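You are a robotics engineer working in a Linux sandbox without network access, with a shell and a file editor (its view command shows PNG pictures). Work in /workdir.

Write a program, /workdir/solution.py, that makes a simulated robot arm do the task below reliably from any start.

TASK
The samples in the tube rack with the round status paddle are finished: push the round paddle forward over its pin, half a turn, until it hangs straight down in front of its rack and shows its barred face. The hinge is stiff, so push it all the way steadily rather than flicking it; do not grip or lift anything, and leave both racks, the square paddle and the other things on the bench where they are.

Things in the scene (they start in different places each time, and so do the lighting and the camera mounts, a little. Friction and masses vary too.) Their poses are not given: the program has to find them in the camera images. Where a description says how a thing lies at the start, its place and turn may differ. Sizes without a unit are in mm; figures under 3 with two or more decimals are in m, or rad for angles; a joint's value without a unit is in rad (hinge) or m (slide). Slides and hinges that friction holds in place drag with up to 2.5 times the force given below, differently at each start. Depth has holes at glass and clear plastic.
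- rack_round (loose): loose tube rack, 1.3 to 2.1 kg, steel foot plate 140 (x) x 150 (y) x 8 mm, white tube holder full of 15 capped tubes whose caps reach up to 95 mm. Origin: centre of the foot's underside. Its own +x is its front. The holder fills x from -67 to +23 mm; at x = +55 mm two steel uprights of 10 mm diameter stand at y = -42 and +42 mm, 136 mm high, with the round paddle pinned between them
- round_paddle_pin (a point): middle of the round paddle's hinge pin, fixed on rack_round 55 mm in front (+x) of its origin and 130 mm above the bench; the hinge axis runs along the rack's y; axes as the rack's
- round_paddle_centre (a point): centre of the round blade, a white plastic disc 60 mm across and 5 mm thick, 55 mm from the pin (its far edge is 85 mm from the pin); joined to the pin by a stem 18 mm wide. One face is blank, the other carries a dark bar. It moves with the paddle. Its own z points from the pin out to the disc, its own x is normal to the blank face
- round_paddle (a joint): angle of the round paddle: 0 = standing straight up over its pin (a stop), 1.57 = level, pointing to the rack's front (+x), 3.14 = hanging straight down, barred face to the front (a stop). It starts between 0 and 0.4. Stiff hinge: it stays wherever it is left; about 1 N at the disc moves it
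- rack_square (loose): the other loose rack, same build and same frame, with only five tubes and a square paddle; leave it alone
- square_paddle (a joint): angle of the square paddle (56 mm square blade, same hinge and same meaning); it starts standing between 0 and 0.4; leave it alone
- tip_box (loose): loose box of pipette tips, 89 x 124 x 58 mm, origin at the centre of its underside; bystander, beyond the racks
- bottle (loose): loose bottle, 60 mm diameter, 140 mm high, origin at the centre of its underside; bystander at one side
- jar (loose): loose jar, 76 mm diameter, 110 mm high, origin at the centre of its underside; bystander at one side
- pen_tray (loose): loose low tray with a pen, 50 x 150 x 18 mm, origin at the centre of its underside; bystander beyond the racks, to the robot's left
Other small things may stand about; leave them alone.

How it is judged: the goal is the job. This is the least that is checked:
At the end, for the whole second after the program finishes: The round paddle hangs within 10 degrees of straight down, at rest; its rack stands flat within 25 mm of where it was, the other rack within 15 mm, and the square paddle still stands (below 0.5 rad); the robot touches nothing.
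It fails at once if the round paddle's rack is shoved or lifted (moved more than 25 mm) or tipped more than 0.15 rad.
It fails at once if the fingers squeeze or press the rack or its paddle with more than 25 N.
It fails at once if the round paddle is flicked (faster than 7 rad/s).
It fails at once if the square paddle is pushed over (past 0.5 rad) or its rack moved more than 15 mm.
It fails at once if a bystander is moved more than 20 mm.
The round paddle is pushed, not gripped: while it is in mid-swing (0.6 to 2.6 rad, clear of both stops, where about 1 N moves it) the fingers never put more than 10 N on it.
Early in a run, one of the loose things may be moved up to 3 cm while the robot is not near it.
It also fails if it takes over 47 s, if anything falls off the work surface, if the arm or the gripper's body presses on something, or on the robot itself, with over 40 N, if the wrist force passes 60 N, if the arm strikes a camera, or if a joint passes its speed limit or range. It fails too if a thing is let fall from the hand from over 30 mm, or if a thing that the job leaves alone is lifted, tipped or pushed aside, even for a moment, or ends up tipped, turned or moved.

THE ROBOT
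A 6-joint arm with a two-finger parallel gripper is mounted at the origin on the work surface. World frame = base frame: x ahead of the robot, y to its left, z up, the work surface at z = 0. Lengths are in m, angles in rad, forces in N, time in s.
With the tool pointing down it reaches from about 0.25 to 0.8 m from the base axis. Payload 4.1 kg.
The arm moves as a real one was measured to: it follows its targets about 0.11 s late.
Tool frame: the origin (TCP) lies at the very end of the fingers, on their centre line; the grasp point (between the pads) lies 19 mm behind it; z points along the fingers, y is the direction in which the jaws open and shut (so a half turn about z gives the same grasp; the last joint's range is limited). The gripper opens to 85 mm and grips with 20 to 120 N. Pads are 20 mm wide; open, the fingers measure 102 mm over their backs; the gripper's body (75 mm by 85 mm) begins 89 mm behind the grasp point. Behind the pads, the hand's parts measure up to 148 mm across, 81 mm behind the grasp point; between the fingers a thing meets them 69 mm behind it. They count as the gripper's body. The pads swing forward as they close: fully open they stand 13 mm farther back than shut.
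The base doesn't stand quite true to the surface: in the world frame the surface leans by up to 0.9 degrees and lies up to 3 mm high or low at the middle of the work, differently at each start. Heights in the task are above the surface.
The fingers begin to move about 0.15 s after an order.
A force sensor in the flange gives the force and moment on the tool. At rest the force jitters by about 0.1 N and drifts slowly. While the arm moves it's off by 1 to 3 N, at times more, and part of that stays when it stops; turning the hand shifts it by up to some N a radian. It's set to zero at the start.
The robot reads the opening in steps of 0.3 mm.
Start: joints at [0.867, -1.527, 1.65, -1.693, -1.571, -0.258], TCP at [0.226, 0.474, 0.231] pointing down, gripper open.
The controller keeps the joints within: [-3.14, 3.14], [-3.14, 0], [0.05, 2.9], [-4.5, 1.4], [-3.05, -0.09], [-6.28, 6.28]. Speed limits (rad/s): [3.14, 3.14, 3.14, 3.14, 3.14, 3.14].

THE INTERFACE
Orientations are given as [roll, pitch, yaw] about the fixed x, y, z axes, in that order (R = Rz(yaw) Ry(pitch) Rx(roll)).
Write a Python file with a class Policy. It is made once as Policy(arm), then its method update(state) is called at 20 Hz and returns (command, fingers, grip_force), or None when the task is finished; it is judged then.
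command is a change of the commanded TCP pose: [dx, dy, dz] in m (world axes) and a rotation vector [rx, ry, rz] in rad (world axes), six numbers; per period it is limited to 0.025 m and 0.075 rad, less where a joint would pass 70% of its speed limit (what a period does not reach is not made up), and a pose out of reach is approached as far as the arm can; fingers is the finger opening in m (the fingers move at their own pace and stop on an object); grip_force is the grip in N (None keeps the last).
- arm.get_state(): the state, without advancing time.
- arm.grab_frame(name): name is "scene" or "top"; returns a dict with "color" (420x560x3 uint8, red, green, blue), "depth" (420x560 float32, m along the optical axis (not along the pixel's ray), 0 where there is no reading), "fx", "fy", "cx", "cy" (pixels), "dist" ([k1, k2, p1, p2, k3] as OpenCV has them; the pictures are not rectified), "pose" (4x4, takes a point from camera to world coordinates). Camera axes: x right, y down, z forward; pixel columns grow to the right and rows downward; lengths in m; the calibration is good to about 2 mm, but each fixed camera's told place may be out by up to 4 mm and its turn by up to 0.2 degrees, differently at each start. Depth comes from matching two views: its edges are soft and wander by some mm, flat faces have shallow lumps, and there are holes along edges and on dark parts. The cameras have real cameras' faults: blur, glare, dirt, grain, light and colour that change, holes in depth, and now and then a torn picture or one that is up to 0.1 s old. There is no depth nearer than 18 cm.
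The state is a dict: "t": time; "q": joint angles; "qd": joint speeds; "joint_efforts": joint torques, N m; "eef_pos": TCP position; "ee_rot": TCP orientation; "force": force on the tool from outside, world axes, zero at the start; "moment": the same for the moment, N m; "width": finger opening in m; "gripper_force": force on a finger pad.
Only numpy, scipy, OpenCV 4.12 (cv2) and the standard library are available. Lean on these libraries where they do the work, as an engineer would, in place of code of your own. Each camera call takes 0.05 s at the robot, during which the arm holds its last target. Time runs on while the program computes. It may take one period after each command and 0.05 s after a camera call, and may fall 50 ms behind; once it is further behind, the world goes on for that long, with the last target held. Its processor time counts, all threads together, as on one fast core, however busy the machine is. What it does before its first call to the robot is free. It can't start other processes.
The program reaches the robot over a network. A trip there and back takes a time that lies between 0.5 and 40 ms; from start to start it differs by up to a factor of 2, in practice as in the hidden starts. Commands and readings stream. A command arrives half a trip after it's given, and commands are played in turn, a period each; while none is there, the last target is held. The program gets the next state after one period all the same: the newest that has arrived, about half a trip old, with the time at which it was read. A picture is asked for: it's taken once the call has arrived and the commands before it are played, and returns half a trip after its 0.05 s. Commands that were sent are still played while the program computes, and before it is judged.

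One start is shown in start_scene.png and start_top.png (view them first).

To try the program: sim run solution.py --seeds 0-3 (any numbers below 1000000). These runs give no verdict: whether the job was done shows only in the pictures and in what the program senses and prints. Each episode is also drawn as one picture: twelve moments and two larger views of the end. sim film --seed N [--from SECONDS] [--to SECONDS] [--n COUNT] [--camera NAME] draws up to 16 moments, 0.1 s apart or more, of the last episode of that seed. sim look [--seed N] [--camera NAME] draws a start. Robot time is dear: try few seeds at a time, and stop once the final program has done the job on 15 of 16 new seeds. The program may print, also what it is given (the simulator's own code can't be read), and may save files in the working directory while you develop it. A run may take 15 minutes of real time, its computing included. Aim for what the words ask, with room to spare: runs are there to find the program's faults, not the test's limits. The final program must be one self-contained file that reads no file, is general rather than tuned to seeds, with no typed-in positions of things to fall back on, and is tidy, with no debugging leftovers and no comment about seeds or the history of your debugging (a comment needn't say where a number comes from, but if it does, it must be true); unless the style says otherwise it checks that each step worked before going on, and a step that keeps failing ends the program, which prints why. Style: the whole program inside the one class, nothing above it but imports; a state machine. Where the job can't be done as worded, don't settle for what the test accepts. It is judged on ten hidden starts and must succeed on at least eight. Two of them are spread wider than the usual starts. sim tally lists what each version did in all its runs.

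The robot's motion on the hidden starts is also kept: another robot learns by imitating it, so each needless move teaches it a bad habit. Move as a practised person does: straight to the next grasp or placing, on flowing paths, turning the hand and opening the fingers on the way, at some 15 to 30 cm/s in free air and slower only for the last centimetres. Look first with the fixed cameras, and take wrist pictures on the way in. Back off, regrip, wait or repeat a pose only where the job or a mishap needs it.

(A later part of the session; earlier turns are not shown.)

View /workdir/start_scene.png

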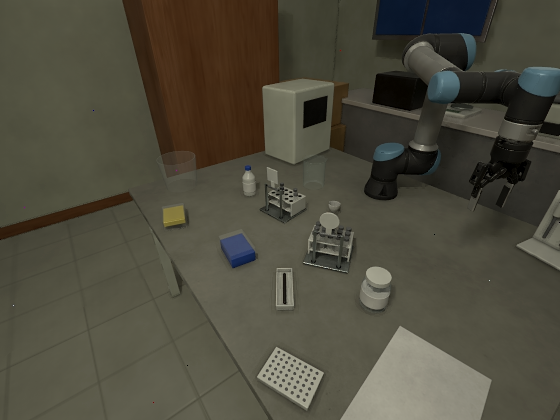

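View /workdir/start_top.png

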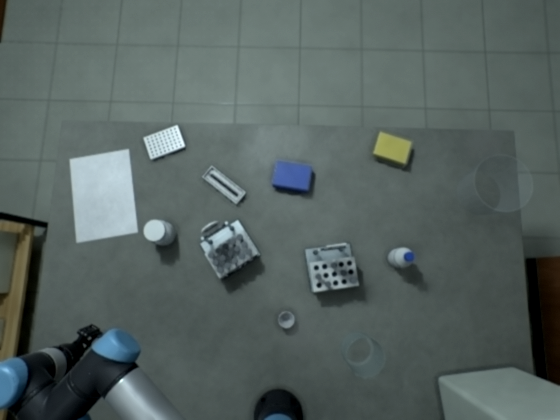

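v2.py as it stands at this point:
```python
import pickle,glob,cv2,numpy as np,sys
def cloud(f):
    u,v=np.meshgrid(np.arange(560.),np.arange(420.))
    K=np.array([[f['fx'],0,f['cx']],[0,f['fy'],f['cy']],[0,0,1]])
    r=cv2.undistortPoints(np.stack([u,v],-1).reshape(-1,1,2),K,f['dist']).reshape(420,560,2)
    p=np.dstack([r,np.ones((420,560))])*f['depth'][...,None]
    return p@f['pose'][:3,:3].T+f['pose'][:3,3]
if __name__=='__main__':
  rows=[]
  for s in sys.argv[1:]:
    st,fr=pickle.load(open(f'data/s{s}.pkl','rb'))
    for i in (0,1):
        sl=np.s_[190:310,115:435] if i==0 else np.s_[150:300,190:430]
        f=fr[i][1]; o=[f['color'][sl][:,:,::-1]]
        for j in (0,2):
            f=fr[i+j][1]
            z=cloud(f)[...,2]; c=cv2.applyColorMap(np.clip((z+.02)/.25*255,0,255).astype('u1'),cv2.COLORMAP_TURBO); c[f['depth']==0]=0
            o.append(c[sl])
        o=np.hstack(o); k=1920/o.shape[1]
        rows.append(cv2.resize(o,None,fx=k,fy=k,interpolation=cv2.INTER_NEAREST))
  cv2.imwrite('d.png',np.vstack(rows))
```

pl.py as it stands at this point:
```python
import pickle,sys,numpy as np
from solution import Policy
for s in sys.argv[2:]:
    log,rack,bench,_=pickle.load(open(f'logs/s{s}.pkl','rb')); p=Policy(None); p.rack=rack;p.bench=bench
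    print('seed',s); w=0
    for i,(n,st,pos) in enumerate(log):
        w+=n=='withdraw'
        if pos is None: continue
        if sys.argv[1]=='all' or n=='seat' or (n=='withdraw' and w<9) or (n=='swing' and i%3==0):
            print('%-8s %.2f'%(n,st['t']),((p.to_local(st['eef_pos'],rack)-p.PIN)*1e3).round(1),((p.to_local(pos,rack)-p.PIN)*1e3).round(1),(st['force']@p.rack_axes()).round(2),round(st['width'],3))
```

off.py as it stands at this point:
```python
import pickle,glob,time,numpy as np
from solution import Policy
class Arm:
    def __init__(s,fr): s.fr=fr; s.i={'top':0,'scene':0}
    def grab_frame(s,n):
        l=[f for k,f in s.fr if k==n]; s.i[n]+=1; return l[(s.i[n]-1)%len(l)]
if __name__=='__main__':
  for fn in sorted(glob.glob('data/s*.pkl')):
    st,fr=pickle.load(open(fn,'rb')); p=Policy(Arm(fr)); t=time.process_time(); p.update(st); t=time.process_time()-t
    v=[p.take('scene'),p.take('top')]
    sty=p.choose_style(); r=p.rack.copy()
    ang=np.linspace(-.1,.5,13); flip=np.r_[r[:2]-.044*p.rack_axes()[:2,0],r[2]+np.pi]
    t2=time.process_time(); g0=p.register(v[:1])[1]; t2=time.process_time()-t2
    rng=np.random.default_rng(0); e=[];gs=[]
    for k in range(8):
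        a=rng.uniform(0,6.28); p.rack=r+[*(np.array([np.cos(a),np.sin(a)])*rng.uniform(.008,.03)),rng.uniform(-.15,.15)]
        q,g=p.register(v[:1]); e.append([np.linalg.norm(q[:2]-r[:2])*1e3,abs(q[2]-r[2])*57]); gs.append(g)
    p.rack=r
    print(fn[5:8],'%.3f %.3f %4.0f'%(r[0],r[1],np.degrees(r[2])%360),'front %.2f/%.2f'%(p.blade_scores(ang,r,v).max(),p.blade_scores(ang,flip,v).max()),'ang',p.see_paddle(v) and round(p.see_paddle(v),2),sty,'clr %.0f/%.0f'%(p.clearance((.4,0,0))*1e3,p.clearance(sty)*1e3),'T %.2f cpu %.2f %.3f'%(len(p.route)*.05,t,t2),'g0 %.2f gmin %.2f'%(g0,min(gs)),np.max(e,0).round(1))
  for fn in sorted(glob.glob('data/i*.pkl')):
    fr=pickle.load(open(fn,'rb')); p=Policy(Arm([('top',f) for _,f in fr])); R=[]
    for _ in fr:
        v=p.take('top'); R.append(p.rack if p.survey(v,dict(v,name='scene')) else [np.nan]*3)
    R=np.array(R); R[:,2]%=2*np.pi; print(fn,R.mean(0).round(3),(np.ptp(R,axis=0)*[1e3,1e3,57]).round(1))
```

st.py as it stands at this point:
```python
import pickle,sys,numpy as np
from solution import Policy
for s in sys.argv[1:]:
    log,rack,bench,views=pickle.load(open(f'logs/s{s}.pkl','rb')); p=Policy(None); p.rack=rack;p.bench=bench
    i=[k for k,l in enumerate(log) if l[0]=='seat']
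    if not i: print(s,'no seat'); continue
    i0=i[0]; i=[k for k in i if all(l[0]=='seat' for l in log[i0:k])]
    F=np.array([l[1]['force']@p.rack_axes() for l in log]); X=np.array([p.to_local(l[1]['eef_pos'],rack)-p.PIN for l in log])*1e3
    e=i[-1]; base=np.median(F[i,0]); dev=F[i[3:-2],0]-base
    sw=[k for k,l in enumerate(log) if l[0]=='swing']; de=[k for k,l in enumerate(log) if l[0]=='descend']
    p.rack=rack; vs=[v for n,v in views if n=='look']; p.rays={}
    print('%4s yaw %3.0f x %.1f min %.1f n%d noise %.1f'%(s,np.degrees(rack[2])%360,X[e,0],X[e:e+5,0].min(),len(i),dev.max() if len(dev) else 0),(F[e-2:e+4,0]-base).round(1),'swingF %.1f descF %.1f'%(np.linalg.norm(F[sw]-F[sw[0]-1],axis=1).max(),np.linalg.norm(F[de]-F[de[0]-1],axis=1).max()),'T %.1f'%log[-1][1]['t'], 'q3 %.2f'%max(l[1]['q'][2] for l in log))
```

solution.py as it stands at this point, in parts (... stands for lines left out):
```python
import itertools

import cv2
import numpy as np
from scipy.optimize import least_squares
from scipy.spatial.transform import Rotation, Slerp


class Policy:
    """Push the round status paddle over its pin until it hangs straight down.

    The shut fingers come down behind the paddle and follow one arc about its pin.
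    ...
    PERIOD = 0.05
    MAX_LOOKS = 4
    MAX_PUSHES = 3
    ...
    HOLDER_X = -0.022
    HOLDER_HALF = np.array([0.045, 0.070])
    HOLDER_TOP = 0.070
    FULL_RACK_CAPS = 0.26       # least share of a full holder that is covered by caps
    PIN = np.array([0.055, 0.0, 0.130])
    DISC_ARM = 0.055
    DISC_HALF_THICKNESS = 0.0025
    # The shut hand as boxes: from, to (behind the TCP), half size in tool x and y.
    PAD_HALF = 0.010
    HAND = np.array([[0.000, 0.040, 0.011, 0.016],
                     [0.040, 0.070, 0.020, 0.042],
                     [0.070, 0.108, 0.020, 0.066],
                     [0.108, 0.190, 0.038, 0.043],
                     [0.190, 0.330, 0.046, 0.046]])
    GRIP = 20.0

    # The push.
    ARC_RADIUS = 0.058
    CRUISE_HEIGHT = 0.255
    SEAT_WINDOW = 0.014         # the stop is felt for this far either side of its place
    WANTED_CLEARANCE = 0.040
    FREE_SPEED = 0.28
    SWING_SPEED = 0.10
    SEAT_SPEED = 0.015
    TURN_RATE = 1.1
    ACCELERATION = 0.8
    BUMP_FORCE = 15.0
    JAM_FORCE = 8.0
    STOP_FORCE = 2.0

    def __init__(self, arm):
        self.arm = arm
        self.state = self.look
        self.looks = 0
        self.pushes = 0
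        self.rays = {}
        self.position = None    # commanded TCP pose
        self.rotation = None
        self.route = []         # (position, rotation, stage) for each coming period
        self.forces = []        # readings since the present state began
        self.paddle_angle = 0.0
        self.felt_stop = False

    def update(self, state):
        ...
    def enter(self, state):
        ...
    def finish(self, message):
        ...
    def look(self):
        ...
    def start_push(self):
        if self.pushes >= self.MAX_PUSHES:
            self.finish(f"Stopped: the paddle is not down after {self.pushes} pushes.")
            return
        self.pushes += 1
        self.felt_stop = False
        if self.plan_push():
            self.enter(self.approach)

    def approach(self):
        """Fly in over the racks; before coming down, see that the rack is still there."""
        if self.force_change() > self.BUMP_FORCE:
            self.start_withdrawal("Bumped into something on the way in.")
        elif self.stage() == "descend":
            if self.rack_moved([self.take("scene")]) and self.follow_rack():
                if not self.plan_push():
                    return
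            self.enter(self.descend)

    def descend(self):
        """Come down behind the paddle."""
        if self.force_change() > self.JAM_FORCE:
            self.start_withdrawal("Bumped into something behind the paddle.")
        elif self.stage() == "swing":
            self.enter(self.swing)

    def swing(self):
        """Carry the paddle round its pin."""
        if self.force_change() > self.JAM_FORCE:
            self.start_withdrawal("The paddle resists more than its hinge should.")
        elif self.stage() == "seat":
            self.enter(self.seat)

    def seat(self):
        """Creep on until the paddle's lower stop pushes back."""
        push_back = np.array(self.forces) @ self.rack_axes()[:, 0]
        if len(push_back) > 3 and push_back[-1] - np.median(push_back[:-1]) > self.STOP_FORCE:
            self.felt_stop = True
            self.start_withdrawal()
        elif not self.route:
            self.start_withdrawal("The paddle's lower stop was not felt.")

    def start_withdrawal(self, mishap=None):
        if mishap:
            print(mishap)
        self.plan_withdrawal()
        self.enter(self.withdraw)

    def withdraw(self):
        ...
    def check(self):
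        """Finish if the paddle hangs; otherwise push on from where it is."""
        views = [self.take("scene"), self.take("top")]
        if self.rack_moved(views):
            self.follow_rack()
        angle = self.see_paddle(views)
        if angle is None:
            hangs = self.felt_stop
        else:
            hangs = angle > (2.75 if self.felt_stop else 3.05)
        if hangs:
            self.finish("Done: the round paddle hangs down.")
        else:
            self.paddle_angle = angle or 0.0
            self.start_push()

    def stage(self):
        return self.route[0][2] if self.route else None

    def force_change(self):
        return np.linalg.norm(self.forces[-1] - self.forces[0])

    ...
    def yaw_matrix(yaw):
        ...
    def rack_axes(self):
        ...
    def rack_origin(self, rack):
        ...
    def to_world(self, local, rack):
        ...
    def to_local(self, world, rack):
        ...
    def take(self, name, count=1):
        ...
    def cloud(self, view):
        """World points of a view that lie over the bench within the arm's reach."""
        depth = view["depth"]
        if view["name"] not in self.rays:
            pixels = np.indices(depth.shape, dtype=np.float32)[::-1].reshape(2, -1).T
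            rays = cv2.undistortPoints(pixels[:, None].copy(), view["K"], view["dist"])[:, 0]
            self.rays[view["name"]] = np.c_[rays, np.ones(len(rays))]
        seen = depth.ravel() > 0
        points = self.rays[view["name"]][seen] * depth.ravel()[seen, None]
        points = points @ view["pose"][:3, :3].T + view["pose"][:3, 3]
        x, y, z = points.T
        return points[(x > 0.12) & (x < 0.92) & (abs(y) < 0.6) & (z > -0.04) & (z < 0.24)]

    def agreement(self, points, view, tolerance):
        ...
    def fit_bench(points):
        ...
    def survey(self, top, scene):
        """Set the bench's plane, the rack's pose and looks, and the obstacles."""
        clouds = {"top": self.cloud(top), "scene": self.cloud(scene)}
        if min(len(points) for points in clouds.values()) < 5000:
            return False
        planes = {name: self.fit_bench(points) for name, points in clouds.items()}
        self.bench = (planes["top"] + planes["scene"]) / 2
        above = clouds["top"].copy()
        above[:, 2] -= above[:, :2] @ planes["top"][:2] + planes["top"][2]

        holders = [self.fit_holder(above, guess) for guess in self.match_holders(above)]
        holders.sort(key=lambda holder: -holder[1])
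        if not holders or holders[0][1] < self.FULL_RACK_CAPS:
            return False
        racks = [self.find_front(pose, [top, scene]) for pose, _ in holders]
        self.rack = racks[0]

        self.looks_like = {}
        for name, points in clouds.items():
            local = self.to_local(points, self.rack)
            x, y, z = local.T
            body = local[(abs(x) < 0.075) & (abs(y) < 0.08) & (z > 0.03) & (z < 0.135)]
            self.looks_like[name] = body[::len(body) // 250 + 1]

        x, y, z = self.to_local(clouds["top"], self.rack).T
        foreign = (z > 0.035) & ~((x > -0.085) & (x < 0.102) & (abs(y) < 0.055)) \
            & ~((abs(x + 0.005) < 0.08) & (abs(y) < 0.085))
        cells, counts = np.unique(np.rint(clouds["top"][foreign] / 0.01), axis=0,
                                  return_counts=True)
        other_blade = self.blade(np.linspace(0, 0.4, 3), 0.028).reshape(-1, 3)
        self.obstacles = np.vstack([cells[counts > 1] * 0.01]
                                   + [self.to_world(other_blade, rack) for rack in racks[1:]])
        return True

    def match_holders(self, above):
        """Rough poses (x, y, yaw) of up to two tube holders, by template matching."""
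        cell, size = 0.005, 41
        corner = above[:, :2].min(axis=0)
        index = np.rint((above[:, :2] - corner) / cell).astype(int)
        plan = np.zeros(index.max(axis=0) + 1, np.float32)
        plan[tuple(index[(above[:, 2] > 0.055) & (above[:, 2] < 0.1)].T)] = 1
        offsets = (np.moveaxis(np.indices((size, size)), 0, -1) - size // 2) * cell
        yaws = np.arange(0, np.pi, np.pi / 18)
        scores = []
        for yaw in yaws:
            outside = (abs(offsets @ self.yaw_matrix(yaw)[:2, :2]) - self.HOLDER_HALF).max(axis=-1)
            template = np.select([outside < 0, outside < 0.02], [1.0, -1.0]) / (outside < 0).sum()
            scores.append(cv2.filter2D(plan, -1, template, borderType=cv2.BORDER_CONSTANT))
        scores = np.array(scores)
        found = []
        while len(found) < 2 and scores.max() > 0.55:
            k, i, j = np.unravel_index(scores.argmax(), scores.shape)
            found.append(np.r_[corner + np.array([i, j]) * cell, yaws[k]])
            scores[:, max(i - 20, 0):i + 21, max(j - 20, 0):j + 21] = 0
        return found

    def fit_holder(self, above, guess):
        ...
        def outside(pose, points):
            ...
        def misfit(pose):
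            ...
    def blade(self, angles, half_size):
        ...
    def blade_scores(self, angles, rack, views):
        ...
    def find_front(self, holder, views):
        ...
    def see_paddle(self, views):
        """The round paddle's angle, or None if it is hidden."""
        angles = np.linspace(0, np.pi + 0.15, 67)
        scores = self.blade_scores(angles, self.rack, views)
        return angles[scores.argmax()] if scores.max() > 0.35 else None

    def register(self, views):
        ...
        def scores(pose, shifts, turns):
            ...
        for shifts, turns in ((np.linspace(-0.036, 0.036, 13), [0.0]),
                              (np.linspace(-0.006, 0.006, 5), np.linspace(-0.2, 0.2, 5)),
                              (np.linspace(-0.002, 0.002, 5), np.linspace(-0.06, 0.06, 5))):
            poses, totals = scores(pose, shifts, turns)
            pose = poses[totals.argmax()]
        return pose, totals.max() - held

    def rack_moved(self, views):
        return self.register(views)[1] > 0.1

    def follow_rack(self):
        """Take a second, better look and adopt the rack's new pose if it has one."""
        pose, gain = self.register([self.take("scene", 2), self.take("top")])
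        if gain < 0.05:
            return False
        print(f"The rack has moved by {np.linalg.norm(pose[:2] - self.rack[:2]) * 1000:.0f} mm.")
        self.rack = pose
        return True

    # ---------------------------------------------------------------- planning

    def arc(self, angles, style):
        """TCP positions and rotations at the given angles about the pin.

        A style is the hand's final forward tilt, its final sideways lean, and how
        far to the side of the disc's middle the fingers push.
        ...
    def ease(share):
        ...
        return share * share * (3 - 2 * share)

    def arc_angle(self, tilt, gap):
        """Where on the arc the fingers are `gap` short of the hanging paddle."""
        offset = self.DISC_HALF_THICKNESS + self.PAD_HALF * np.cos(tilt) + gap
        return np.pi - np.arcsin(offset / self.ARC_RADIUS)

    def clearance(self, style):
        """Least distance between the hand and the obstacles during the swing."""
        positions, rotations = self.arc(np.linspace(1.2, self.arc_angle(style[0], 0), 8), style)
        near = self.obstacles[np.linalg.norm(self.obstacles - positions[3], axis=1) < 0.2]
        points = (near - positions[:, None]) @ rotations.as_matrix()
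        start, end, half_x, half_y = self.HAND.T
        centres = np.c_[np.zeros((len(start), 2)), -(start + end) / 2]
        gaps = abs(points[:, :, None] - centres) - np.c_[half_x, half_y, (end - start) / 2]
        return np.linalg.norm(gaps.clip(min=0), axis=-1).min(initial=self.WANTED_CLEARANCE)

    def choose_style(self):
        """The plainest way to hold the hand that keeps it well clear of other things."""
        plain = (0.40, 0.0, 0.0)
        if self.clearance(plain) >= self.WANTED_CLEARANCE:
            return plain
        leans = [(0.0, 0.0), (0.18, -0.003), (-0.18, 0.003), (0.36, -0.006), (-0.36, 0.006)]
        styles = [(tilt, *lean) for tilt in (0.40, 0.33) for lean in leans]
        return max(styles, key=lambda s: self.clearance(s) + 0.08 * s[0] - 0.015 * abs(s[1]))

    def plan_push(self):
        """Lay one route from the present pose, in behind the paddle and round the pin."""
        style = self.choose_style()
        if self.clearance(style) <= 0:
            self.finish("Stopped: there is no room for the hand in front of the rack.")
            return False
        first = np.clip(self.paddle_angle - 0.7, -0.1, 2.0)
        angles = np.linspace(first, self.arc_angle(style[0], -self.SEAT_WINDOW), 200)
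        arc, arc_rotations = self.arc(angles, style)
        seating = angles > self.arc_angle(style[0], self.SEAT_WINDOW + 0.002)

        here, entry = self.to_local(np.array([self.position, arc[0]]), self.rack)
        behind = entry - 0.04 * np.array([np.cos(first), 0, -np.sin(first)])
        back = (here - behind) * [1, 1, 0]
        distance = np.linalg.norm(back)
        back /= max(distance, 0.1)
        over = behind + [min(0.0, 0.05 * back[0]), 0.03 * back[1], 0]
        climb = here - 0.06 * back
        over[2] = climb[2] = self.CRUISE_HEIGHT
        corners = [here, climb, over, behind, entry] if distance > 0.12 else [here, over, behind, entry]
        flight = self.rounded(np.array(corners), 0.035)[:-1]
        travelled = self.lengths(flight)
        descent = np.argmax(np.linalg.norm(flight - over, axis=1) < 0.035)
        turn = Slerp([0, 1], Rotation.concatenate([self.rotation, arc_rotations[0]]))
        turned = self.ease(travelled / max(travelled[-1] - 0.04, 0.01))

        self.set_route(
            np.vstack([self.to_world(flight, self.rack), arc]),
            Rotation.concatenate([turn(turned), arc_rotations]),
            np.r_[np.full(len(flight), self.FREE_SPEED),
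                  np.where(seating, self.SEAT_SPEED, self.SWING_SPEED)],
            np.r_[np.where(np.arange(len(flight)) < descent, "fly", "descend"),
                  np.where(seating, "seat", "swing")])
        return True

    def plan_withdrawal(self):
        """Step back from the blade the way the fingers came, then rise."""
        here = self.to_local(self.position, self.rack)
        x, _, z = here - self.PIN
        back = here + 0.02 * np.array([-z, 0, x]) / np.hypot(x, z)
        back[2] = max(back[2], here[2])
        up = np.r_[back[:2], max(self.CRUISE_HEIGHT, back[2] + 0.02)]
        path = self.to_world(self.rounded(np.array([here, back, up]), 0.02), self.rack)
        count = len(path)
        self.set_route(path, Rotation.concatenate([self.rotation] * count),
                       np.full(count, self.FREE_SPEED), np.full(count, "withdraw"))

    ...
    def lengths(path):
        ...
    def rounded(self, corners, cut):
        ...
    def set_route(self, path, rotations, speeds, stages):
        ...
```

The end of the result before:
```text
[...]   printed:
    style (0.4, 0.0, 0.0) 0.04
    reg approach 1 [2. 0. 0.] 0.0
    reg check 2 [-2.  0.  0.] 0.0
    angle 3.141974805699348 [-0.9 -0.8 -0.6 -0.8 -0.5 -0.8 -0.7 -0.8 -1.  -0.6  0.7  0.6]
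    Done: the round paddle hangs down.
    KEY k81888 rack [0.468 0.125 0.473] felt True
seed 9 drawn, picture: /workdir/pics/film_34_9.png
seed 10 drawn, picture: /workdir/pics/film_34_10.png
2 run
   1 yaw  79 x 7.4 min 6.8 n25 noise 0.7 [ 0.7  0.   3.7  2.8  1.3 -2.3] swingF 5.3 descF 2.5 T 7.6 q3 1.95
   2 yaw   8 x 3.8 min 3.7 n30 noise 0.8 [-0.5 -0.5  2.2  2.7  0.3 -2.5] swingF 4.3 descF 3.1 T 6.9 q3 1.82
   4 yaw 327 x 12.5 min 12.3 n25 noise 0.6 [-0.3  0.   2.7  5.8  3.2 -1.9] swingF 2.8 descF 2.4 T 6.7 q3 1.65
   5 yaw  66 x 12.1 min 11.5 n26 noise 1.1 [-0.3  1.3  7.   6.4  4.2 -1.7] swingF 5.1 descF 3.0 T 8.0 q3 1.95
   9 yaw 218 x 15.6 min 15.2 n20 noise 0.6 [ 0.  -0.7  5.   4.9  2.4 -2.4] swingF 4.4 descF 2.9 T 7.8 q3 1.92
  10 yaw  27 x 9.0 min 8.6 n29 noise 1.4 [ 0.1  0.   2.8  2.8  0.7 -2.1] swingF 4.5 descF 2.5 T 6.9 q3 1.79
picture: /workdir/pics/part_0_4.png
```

```bash
cd /workdir; cat > fu.py <<'E'
import pickle,sys,numpy as np,cv2
from solution import Policy
ims=[];D=[]
for s in sys.argv[1:]:
    log,rack,bench,views=pickle.load(open(f'logs/s{s}.pkl','rb')); p=Policy(None)
    top,scene=views[0][1],views[1][1]; p.survey(top,scene)
    e=[k for k,l in enumerate(log) if l[0]=='seat'][-1]
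    x=(p.to_local(log[e][1]['eef_pos'],p.rack)-p.PIN)[0]*1e3
    # scene points -> top depth
    pt,ps=p.fit_bench(p.cloud(top)),p.fit_bench(p.cloud(scene)); dz=(pt-ps)@[*p.rack[:2],1]
    own=p.looks_like['scene']; p.looks_like['top']=own+[0,0,dz]
    q,_=p.register([top]); d=-(q-p.rack)[:2]@p.rack_axes()[:2,:2]*1e3
    print(s,'x %.1f'%x,'scene-top',d.round(1),'dz %.1f'%(dz*1e3)); D.append((x,d[0]))
    v=[v for n,v in views if n=='check' and v['name']=='scene'][0]
    c=(p.to_world(np.array([.04,0,.1]),p.rack)-v['pose'][:3,3])@v['pose'][:3,:3]; u,w=(v['K']@c/c[2])[:2].astype(int)
    ims.append(cv2.resize(np.clip(v['color'][w-40:w+40,u-40:u+40,::-1]*(120/v['color'][w-40:w+40,u-40:u+40].mean()),0,255).astype('u1'),(400,400),interpolation=cv2.INTER_CUBIC)); cv2.putText(ims[-1],s,(5,20),0,.7,(0,255,255),2)
D=np.array(D); print([(w,round((D[:,0]-w*D[:,1]).mean(),1),round((D[:,0]-w*D[:,1]).std(),1)) for w in (0,.3,.5,.7,1)])
ims+=[ims[0]*0]*(-len(ims)%4)
cv2.imwrite('d.png',np.vstack([np.hstack(ims[i:i+4]) for i in range(0,len(ims),4)]))
E
python3 fu.py 1 2 4 5 9 10
```

View /workdir/d.png

View /workdir/pics/part_0_4.png

```text
1 x 7.4 scene-top [-1.8 -6.5] dz -3.8
2 x 3.8 scene-top [-1.1  6.2] dz 6.3
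4 x 12.5 scene-top [1.1 1.9] dz -5.0
5 x 12.1 scene-top [-0.2 -4.5] dz -2.5
9 x 15.6 scene-top [-1.3 -6.6] dz -0.6
10 x 9.0 scene-top [1.4 2.7] dz 6.7
[(0, np.float64(10.1), np.float64(3.8)), (0.3, np.float64(10.2), np.float64(3.8)), (0.5, np.float64(10.2), np.float64(3.7)), (0.7, np.float64(10.3), np.float64(3.7)), (1, np.float64(10.4), np.float64(3.8))]
```

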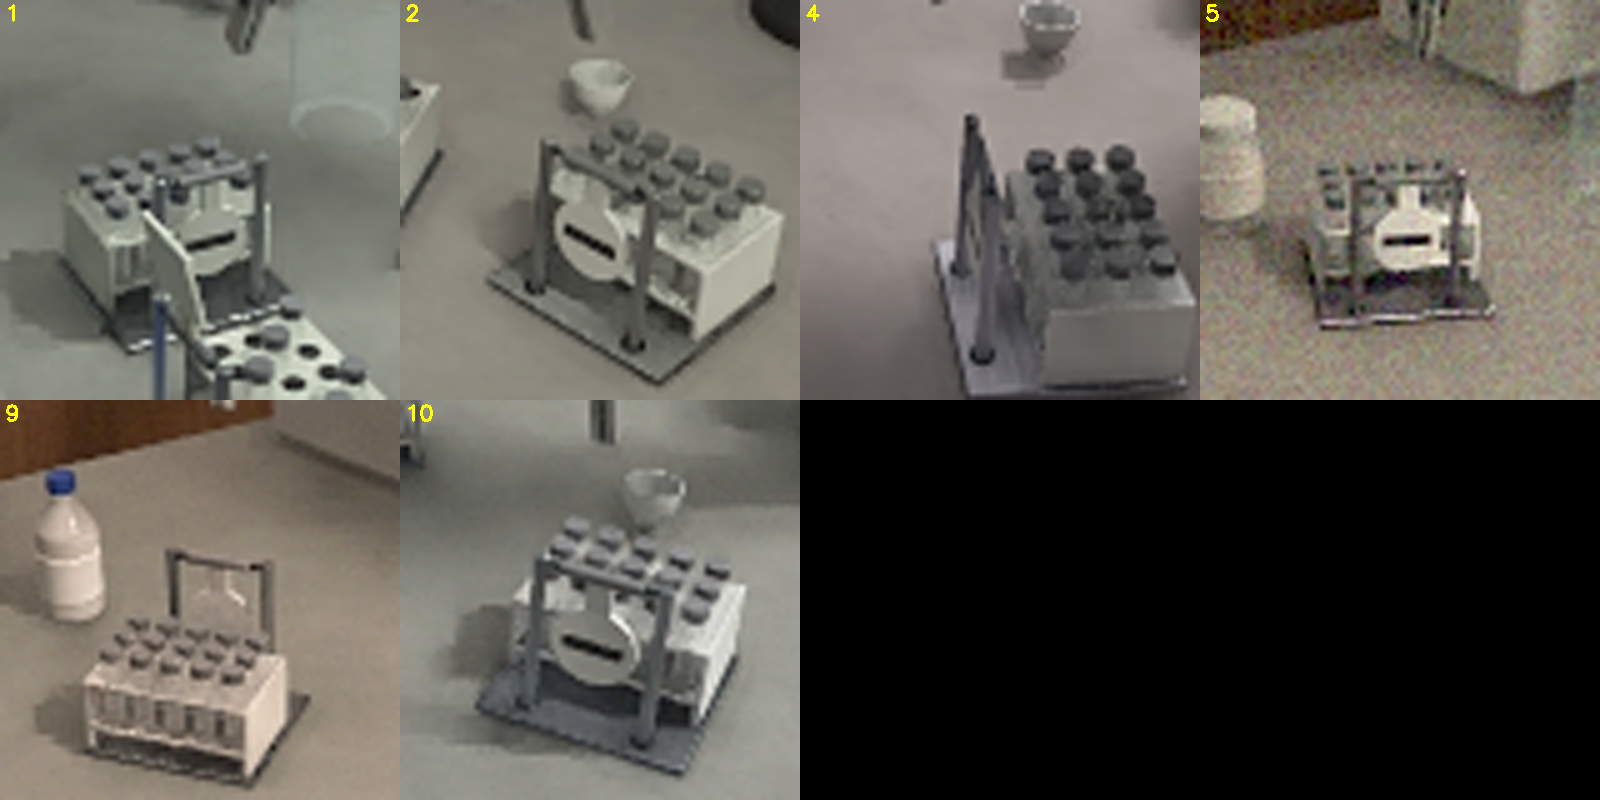

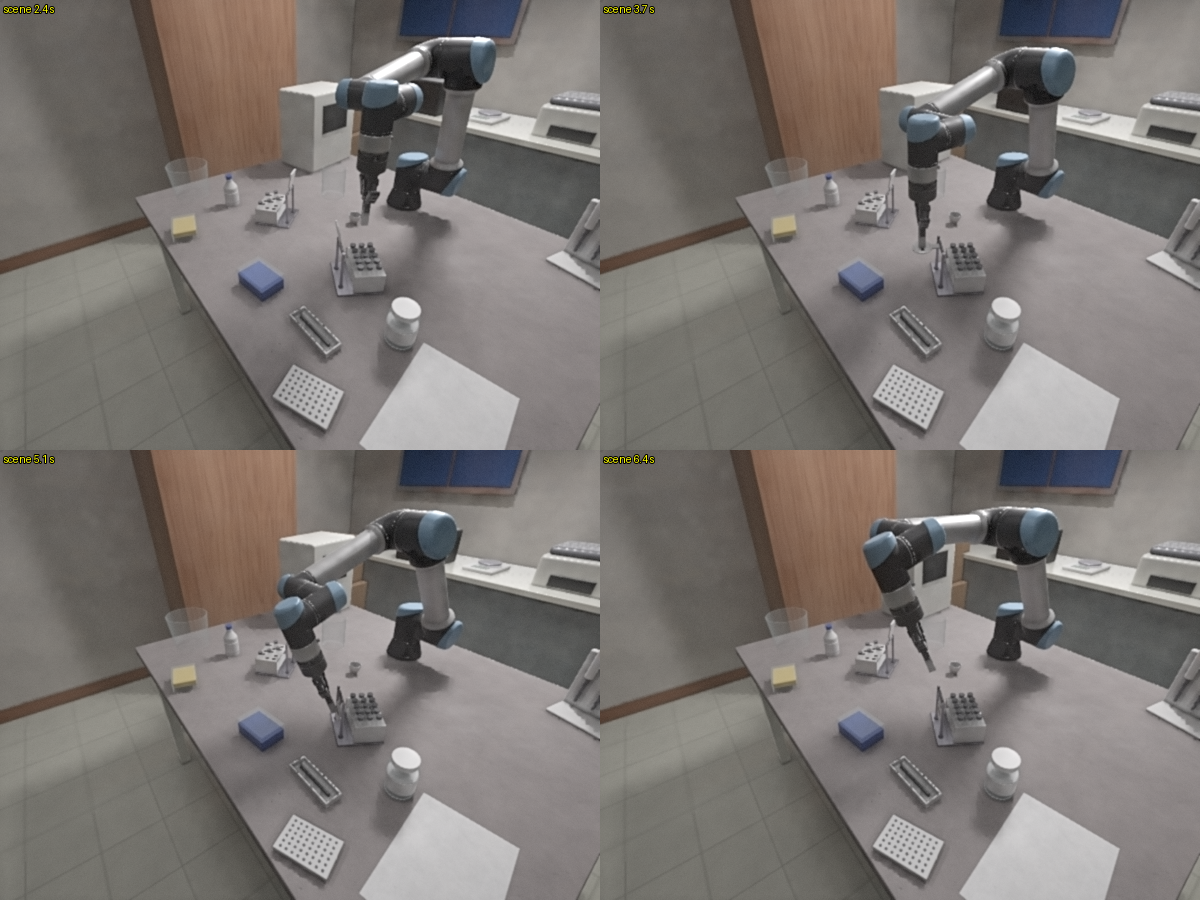

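```bash
cd /workdir; cat > ins.py <<'E'
import pickle,glob,numpy as np,cv2
from v2 import cloud
ims=[]
for fn in sorted(glob.glob('data/s*.pkl')):
    st,fr=pickle.load(open(fn,'rb'))
    P=np.vstack([cloud(f)[f['depth']>0] for _,f in fr[:2]])
    T=cloud(fr[0][1])[fr[0][1]['depth']>0]
    q=T[(T[:,1]<-.25)&(T[:,2]>.24)&(T[:,0]>-.1)&(T[:,0]<.6)&(T[:,1]>-.8)]
    print(fn,len(q),len(q) and (np.percentile(q[:,0],99).round(3),np.percentile(q[:,1],99).round(3),np.percentile(q[:,2],95).round(3)))
    if len(ims)<3:
        H=np.zeros((300,400)); i=((1.0-P[:,0])/.004).astype(int); j=((.8-P[:,1])/.004).astype(int); k=(i>=0)&(i<300)&(j>=0)&(j<400)
        np.maximum.at(H,(i[k],j[k]),P[k,2]); im=cv2.applyColorMap(np.clip(H/.6*255,0,255).astype('u1'),cv2.COLORMAP_TURBO); im[::25,::2]=128; im[::2,::25]=128; ims.append(cv2.resize(im,None,fx=1.5,fy=1.5,interpolation=0))
cv2.imwrite('d.png',np.hstack(ims))
def fk(q):
    d=[.1625,0,0,.1333,.0997,.0996];a=[0,-.425,-.3922,0,0,0];al=[np.pi/2,0,0,np.pi/2,-np.pi/2,0];T=np.diag([-1.,-1,1,1]);o=[]
    for i in range(6):
        c,s,ca,sa=np.cos(q[i]),np.sin(q[i]),np.cos(al[i]),np.sin(al[i]);T=T@np.array([[c,-s*ca,s*sa,a[i]*c],[s,c*ca,-c*sa,a[i]*s],[0,sa,ca,d[i]],[0,0,0,1]]);o.append(T[:3,3])
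    return np.array(o)
print(fk(st['q']).round(4),st['eef_pos'])
E
python3 ins.py
```

View /workdir/d.png

```text
data/s00.pkl 3027 (np.float64(0.161), np.float64(-0.491), np.float64(0.398))
data/s01.pkl 3438 (np.float64(0.155), np.float64(-0.49), np.float64(0.4))
data/s02.pkl 3346 (np.float64(0.166), np.float64(-0.495), np.float64(0.393))
data/s03.pkl 3082 (np.float64(0.155), np.float64(-0.495), np.float64(0.392))
data/s04.pkl 2776 (np.float64(0.156), np.float64(-0.492), np.float64(0.404))
data/s05.pkl 3521 (np.float64(0.154), np.float64(-0.494), np.float64(0.392))
data/s06.pkl 2845 (np.float64(0.162), np.float64(-0.497), np.float64(0.398))
data/s07.pkl 2044 (np.float64(0.153), np.float64(-0.498), np.float64(0.382))
data/s08.pkl 3306 (np.float64(0.164), np.float64(-0.492), np.float64(0.403))
data/s09.pkl 3655 (np.float64(0.165), np.float64(-0.489), np.float64(0.406))
data/s10.pkl 4326 (np.float64(0.164), np.float64(-0.492), np.float64(0.405))
data/s11.pkl 3125 (np.float64(0.153), np.float64(-0.491), np.float64(0.4))
data/s12.pkl 3334 (np.float64(0.158), np.float64(-0.487), np.float64(0.397))
data/s13.pkl 3705 (np.float64(0.165), np.float64(-0.494), np.float64(0.403))
data/s14.pkl 3859 (np.float64(0.16), np.float64(-0.485), np.float64(0.403))
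data/s15.pkl 3100 (np.float64(0.157), np.float64(-0.496), np.float64(0.388))
data/s16.pkl 2827 (np.float64(0.154), np.float64(-0.493), np.float64(0.408))
data/s17.pkl 2709 (np.float64(0.157), np.float64(-0.486), np.float64(0.394))
data/s18.pkl 3304 (np.float64(0.153), np.float64(-0.492), np.float64(0.39))
data/s19.pkl 3068 (np.float64(0.162), np.float64(-0.493), np.float64(0.388))
[[0.     0.     0.1625]
 [0.012  0.0142 0.5871]
 [0.2639 0.3109 0.5392]
 [0.1623 0.3972 0.5392]
 [0.2268 0.4732 0.5392]
 [0.2268 0.4732 0.4396]] [0.22636015 0.47367826 0.23115472]
```

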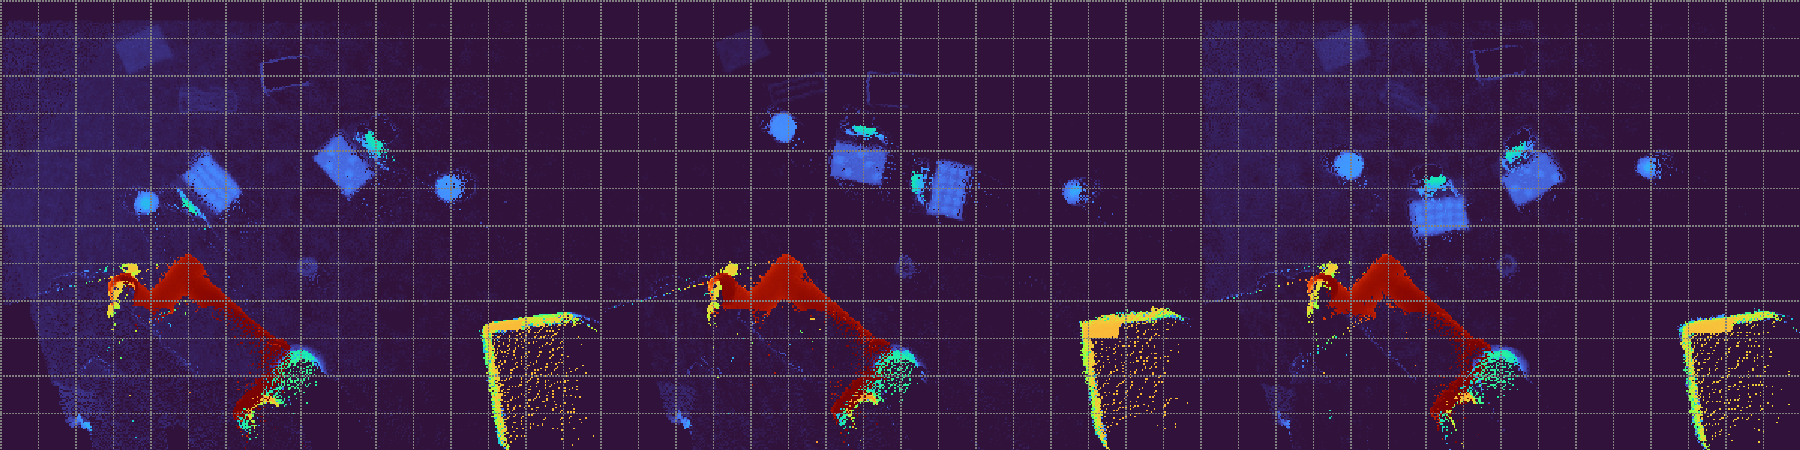

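```bash
cd /workdir; cat > ed.py <<'E'
s=open('solution.py').read()
def rep(a,b):
    global s
    assert s.count(a)==1,a
    s=s.replace(a,b)
def block(a,b,new):
    global s
    i=s.index(a); j=s.index(b,i); s=s[:i]+new+s[j:]
rep('''    GRIP = 20.0
''','''    GRIP = 20.0

    # The arm's last joints.
    TCP_TO_WRIST = 0.308
    WRIST_LINK = 0.100
    WRIST_OFFSET = 0.133        # sideways, from the forearm's plane
    JOINT_RADIUS = 0.070
    SHOULDER = np.array([0.0, 0.0, 0.163])
    FOREARM_REACH = (0.13, 0.815)   # from the shoulder to the forearm's end
''')
rep("SEAT_WINDOW = 0.014 ","SEAT_WINDOW = 0.013 ")
rep("    WANTED_CL"+"EARANCE = 0.040\n","    STEP_BACK = 0.015\n    WANTED_CLEARANCE = 0.040\n")
rep("SEAT_SPEED = 0.015","SEAT_SPEED = 0.02")
rep("    STOP_FORCE = 2.0\n","    STOP_JUMP = 2.2             # rise in one force reading that marks the stop\n    STOP_RISE = 1.3             # the same for the mean of three readings\n")
rep('''        self.felt_stop = False

    def update''','''        self.felt_stop = False
        self.pushed_through = False

    def update''')
rep('''        self.felt_stop = False
        if self.plan_push():''','''        self.felt_stop = self.pushed_through = False
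        if self.plan_push():''')
block('    def approach(self):','    def swing(self):','''    def approach(self):
        """Come down behind the paddle, and see that the rack is still where it was."""
        if self.force_change() > self.BUMP_FORCE:
            self.start_withdrawal("Bumped into something on the way in.")
        elif self.stage() == "swing":
            moved = self.follow_rack([self.take("scene")])
            if not moved or self.plan_push(from_behind=True):
                self.enter(self.swing)

''')
block('        push_back = np','    def start_withdrawal','''        push_back = np.array(self.forces) @ self.rack_axes()[:, 0]
        if len(push_back) > 4:
            rise = push_back[-3:] - np.median(push_back[-11:-2])
            self.felt_stop = rise[-1] > self.STOP_JUMP or rise.mean() > self.STOP_RISE
        if self.felt_stop:
            self.start_withdrawal()
        elif not self.route:
            self.pushed_through = True
            self.start_withdrawal("The paddle's lower stop was not felt.")

''')
block('        if self.rack_moved(views):','    def stage(self)','''        self.follow_rack(views)
        angle, seen = self.see_paddle(views)
        if self.felt_stop:
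            hangs = angle > 2.85 or not seen
        else:
            hangs = angle > 3.0 and (seen or self.pushed_through)
        if hangs:
            self.finish("Done: the round paddle hangs down.")
        else:
            self.paddle_angle = angle if seen else 0.0
            self.start_push()

''')
rep("(x > 0.12) & (x < 0.92) & (abs(y) < 0.6) & (z > -0.04) & (z < 0.24)]","(x > 0.1) & (x < 0.92) & (abs(y) < 0.65) & (z > -0.04) & (z < 0.5)]")
block('''        x, y, z = self.to_local(clouds["top"], self.rack).T''','    def match_holders','''        other_blade = self.blade(np.linspace(0, 0.4, 3), 0.028).reshape(-1, 3)
        self.obstacles = np.vstack([self.find_obstacles(clouds["top"])]
                                   + [self.to_world(other_blade, rack) for rack in racks[1:]])
        return True

    def find_obstacles(self, points):
        """Occupied 1 cm cells, without the bench, the round paddle's rack and the arm."""
        x, y, z = self.to_local(points, self.rack).T
        rack = (abs(x + 0.005) < 0.08) & (abs(y) < 0.085)
        paddle = (x > 0) & (x < 0.125) & (abs(y) < 0.05)
        sideways, _ = self.arm_joints(self.position[None], self.rotation.as_matrix()[None])
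        arm = (z > 0.22) & (abs(points @ sideways[0] - self.WRIST_OFFSET / 2) < 0.2)
        foreign = points[(z > 0.035) & ~(rack | paddle | arm)]
        cells, counts = np.unique(np.rint(foreign / 0.01), axis=0, return_counts=True)
        return cells[counts > 1] * 0.01

''')
rep('''"""The round paddle's angle, or None if it is hidden."""''','''"""The round paddle's likeliest angle, and whether it is plainly seen there."""''')
rep("return angles[scores.argmax()] if scores.max() > 0.35 else None","return angles[scores.argmax()], scores.max() > 0.35")
block('    def rack_moved(','    # ---------------------------------------------------------------- planning','''    def follow_rack(self, views):
        """If the views hint that the rack has moved, look closer until it is found at rest."""
        start = self.rack
        for look in range(self.MAX_LOOKS):
            pose, gain = self.register(views)
            if gain < self.MOVED_GAIN:
                break
            if look > 0:
                self.rack = pose
            views = [self.take("scene", 2), self.take("top")]
        moved = self.rack is not start
        if moved:
            print(f"The rack has moved by {np.linalg.norm((self.rack - start)[:2]) * 1000:.0f} mm.")
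        return moved

''')
rep("    PIN = np","    MOVED_GAIN = 0.07           # a new pose must fit a view this much better to count\n    PIN = np")
block('    def clearance(','    def choose_style','''    def arm_joints(self, positions, axes):
        """For TCP poses: the normal of the forearm's plane, and the centres of the
        two wrist joints and of the forearm's end."""
        outer = positions - self.TCP_TO_WRIST * axes[:, :, 2]
        x, y, _ = outer.T
        heading = np.arctan2(y, x) - np.arcsin((self.WRIST_OFFSET / np.hypot(x, y)).clip(max=1))
        sideways = np.c_[-np.sin(heading), np.cos(heading), np.zeros(len(heading))]
        link = np.cross(sideways, axes[:, :, 2])
        inner = outer + self.WRIST_LINK * link / np.linalg.norm(link, axis=1, keepdims=True)
        return sideways, np.array([outer, inner, inner - self.WRIST_OFFSET * sideways])

    def clearance(self, style):
        """Least room that hand and wrist have, to obstacles or the limits of reach,
        during the swing and the step back."""
        positions, rotations = self.arc(np.linspace(1.2, self.arc_angle(style[0], 0), 8), style)
        positions[-1] += self.STEP_BACK * self.rack_axes()[:, 0]
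        axes = rotations.as_matrix()

        near = self.obstacles[np.linalg.norm(self.obstacles - positions[3], axis=1) < 0.25]
        points = (near - positions[:, None]) @ axes
        start, end, half_x, half_y = self.HAND.T
        centres = np.c_[np.zeros((len(start), 2)), -(start + end) / 2]
        gaps = abs(points[:, :, None] - centres) - np.c_[half_x, half_y, (end - start) / 2]
        hand = np.linalg.norm(gaps.clip(min=0), axis=-1).min(initial=np.inf)

        _, joints = self.arm_joints(positions, axes)
        wrist = cdist(joints.reshape(-1, 3), self.obstacles).min(initial=np.inf) - self.JOINT_RADIUS
        reach = np.linalg.norm(joints[-1] - self.SHOULDER, axis=1)
        return min(hand, wrist, reach.min() - self.FOREARM_REACH[0],
                   self.FOREARM_REACH[1] - reach.max(), self.WANTED_CLEARANCE)

''')
rep("from scipy.spatial.transform","from scipy.spatial.distance import cdist\nfrom scipy.spatial.transform")
block("        leans = [(0.0, 0.0)","        return max(styles",'''        styles = [(tilt, lean, -0.015 * lean)
                  for tilt in (0.40, 0.33) for lean in np.linspace(-0.48, 0.48, 7)]
''')
rep("def plan_push(self):","def plan_push(self, from_behind=False):")
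rep("there is no room for the hand in front","there is no room for the arm in front")
block("        here, entry = self.to_local(np.array([self.position, arc[0]])","    def plan_withdrawal",'''        here, entry = self.to_local(np.array([self.position, arc[0]]), self.rack)
        forward = np.array([np.cos(first), 0, -np.sin(first)])
        if from_behind:
            corners = [here, entry - 0.7 * ((entry - here) @ forward) * forward, entry]
        else:
            corners = self.way_in(here, entry - self.RUN_UP * forward) + [entry]
        flight = self.rounded(np.array(corners), 0.035)[:-1]
        travelled = self.lengths(flight)
        closing = travelled > travelled[-1] - 0.8 * self.RUN_UP
        turn = Slerp([0, 1], Rotation.concatenate([self.rotation, arc_rotations[0]]))
        turned = self.ease(travelled / max(travelled[-1] - 0.04, 0.7 * travelled[-1]))

        self.set_route(
            np.vstack([self.to_world(flight, self.rack), arc]),
            Rotation.concatenate([turn(turned), arc_rotations]),
            np.r_[np.where(closing, self.SWING_SPEED, self.FREE_SPEED),
                  np.where(seating, self.SEAT_SPEED, self.SWING_SPEED)],
            np.r_[np.where(closing, "swing", "approach"), np.where(seating, "seat", "swing")])
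        return True

    def way_in(self, here, behind):
        """Local corners of a path that crosses above the paddles and drops to `behind`."""
        back = (here - behind) * [1, 1, 0]
        distance = np.linalg.norm(back)
        back /= max(distance, 0.1)
        over = behind + [min(0.0, 0.05 * back[0]), 0.03 * back[1], 0]
        climb = here - 0.06 * back
        over[2] = climb[2] = self.CRUISE_HEIGHT
        return [here, climb, over, behind] if distance > 0.15 else [here, over, behind]

''')
rep("    CRUISE_HEIGHT = 0.255\n","    CRUISE_HEIGHT = 0.255\n    RUN_UP = 0.050              # the fingers come down this far behind the arc's start\n")
rep("back = here + 0.02 * np","back = here + self.STEP_BACK * np")
open('solution.py','w').write(s)
E
python3 ed.py
sed -i "s/'ang',p.see_paddle(v) and round(p.see_paddle(v),2),sty/'ang',np.round(p.see_paddle(v),2),np.round(sty,2)/; s/v=p.take('top'); R/p.position=st['eef_pos']; p.rotation=Rotation.from_euler('xyz',st['ee_rot']); v=p.take('top'); R/; s/^from solution.*/&\nfrom scipy.spatial.transform import Rotation/" off.py
sed -i "s/de=\[k for k,l in enumerate(log) if l\[0\]=='descend'\]/de=[k for k,l in enumerate(log) if l[0]=='approach']/; s/F\[de\[0\]-1\]/F[de[0]]/" st.py
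export OMP_NUM_THREADS=1 OPENBLAS_NUM_THREADS=1; python3 off.py | head -20
cat > off2.py <<'E'
from off import *
st,fr=pickle.load(open('data/s02.pkl','rb')); p=Policy(Arm(fr)); p.update(st)
p.obstacles=p.obstacles[(p.obstacles[:,0]<.2)|(p.obstacles[:,2]>.25)]
print(p.obstacles.min(0),p.obstacles.max(0))
for xy in [(.42,-.25),(.42,-.33),(.36,-.3),(.5,-.35),(.38,0),(.42,.1),(.66,-.3),(.68,0),(.33,.3)]:
    o=[]
    for y in range(0,360,30):
        p.rack=np.r_[xy,np.radians(y)]; s=p.choose_style(); o.append('%3.0f/%3.0f'%(p.clearance((.4,0,0))*1e3,p.clearance(s)*1e3))
    print(xy,*o)
E
python3 off2.py
```

```text
s00 0.498 0.253  133 front 1.58/-1.96 ang [0.15 1.  ] [ 0.4  -0.48  0.01] clr 6/40 T 5.40 cpu 0.22 0.005 g0 0.01 gmin 0.63 [1.9 0.8]
s01 0.499 -0.111   79 front 1.57/-1.84 ang [0.3 1. ] [0.4 0.  0. ] clr 40/40 T 6.40 cpu 0.20 0.005 g0 0.01 gmin 0.39 [2.5 1.8]
s02 0.448 0.165    8 front 1.76/-1.84 ang [0.25 1.  ] [0.4 0.  0. ] clr 40/40 T 5.35 cpu 0.21 0.005 g0 0.02 gmin 0.40 [1.9 2.5]
s03 0.551 -0.257   51 front 1.63/-1.84 ang [0.2 1. ] [0.4 0.  0. ] clr 40/40 T 6.85 cpu 0.22 0.004 g0 0.04 gmin 0.37 [3.8 1.1]
s04 0.523 0.219  327 front 0.77/-1.92 ang [0.2 1. ] [0.4 0.  0. ] clr 40/40 T 5.50 cpu 0.19 0.004 g0 0.01 gmin 0.51 [3.  1.6]
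s05 0.460 -0.251   67 front 1.60/-1.88 ang [0.35 1.  ] [0.4 0.  0. ] clr 40/40 T 6.80 cpu 0.20 0.005 g0 0.02 gmin 0.29 [3.1 2.5]
s06 0.466 0.256  346 front 1.07/-1.96 ang [0.3 1. ] [0.4 0.  0. ] clr 40/40 T 5.30 cpu 0.20 0.005 g0 0.01 gmin 0.45 [2.2 1.1]
s07 0.549 -0.114   75 front 1.68/-1.84 ang [0.15 1.  ] [ 0.4   0.48 -0.01] clr 4/25 T 6.45 cpu 0.21 0.004 g0 0.02 gmin 0.46 [3.2 1.6]
s08 0.428 0.117  321 front 0.79/-1.72 ang [0.1 1. ] [ 0.4  -0.16  0.  ] clr 33/40 T 5.45 cpu 0.23 0.004 g0 0.01 gmin 0.53 [2.4 1.3]
s09 0.583 -0.215  217 front 1.54/-1.92 ang [0.35 1.  ] [0.4 0.  0. ] clr 40/40 T 6.75 cpu 0.21 0.004 g0 0.02 gmin 0.38 [3.8 1.8]
s10 0.468 0.124   27 front 1.63/-1.92 ang [0.05 1.  ] [0.4 0.  0. ] clr 40/40 T 5.50 cpu 0.20 0.005 g0 0.00 gmin 0.51 [3.  1.6]
s11 0.346 0.272  320 front 0.33/-1.92 ang [0.3 0. ] [0.4 0.  0. ] clr 40/40 T 5.10 cpu 0.19 0.004 g0 0.01 gmin 0.47 [2.7 0.8]
s12 0.541 -0.268  203 front 1.60/-1.28 ang [0.45 1.  ] [0.4 0.  0. ] clr 40/40 T 6.90 cpu 0.20 0.006 g0 0.02 gmin 0.26 [4.5 1.8]
s13 0.438 -0.084  342 front 0.93/-1.00 ang [0.35 1.  ] [0.4 0.  0. ] clr 40/40 T 6.10 cpu 0.20 0.004 g0 0.01 gmin 0.39 [2.1 1.8]
s14 0.613 -0.108  188 front 1.20/-1.64 ang [0.05 1.  ] [0.4 0.  0. ] clr 40/40 T 6.50 cpu 0.18 0.004 g0 0.04 gmin 0.37 [3.2 1.4]
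s15 0.464 0.198  300 front 1.74/-1.92 ang [0.35 1.  ] [0.4 0.  0. ] clr 40/40 T 5.25 cpu 0.23 0.005 g0 0.01 gmin 0.56 [1.8 1.1]
s16 0.538 -0.146  232 front 1.23/-1.48 ang [0.1 1. ] [0.4 0.  0. ] clr 40/40 T 6.45 cpu 0.23 0.004 g0 0.02 gmin 0.41 [1.8 1.8]
s17 0.554 0.160  272 front 1.16/-1.96 ang [0.4 1. ] [0.4 0.  0. ] clr 40/40 T 5.60 cpu 0.22 0.006 g0 0.00 gmin 0.45 [1.4 1.4]
s18 0.560 -0.085  203 front 0.94/-1.40 ang [0.1 1. ] [0.4 0.  0. ] clr 40/40 T 6.30 cpu 0.23 0.006 g0 0.01 gmin 0.27 [2.2 2.4]
s19 0.515 -0.168   97 front 1.57/-1.60 ang [0.25 1.  ] [0.4 0.  0. ] clr 40/40 T 6.60 cpu 0.22 0.006 g0 0.01 gmin 0.41 [2.6 1.6]
[ 0.1  -0.65  0.04] [0.18 0.42 0.4 ]
(0.42, -0.25)  40/ 40  40/ 40  40/ 40  40/ 40  40/ 40  40/ 40  40/ 40  40/ 40  40/ 40  40/ 40  40/ 40  40/ 40
(0.42, -0.33)  40/ 40  40/ 40  40/ 40  40/ 40  40/ 40  40/ 40  40/ 40  40/ 40 -17/ 40  40/ 40  40/ 40  40/ 40
(0.36, -0.3)  40/ 40  40/ 40  40/ 40  40/ 40  40/ 40  40/ 40  40/ 40  40/ 40   5/ 40   8/ 40  40/ 40  40/ 40
(0.5, -0.35)  40/ 40  40/ 40  40/ 40  40/ 40  40/ 40  40/ 40  40/ 40  29/ 40  30/ 40  40/ 40  40/ 40  40/ 40
(0.38, 0)  40/ 40  40/ 40  40/ 40  40/ 40  40/ 40  40/ 40  35/ 40  40/ 40  40/ 40  40/ 40  40/ 40  40/ 40
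(0.42, 0.1)  40/ 40  40/ 40  40/ 40  40/ 40  40/ 40  40/ 40  40/ 40  40/ 40  40/ 40  40/ 40  40/ 40  40/ 40
(0.66, -0.3) -24/ 40  35/ 40  40/ 40  40/ 40  40/ 40  40/ 40  40/ 40  40/ 40  40/ 40  40/ 40 -10/ 40 -39/-18
(0.68, 0)   3/ 24  26/ 40  40/ 40  40/ 40  40/ 40  40/ 40  40/ 40  40/ 40  40/ 40  40/ 40  40/ 40  24/ 40
(0.33, 0.3)  40/ 40  40/ 40  40/ 40  40/ 40  40/ 40  40/ 40  40/ 40  40/ 40  40/ 40  40/ 40  40/ 40  40/ 40
```

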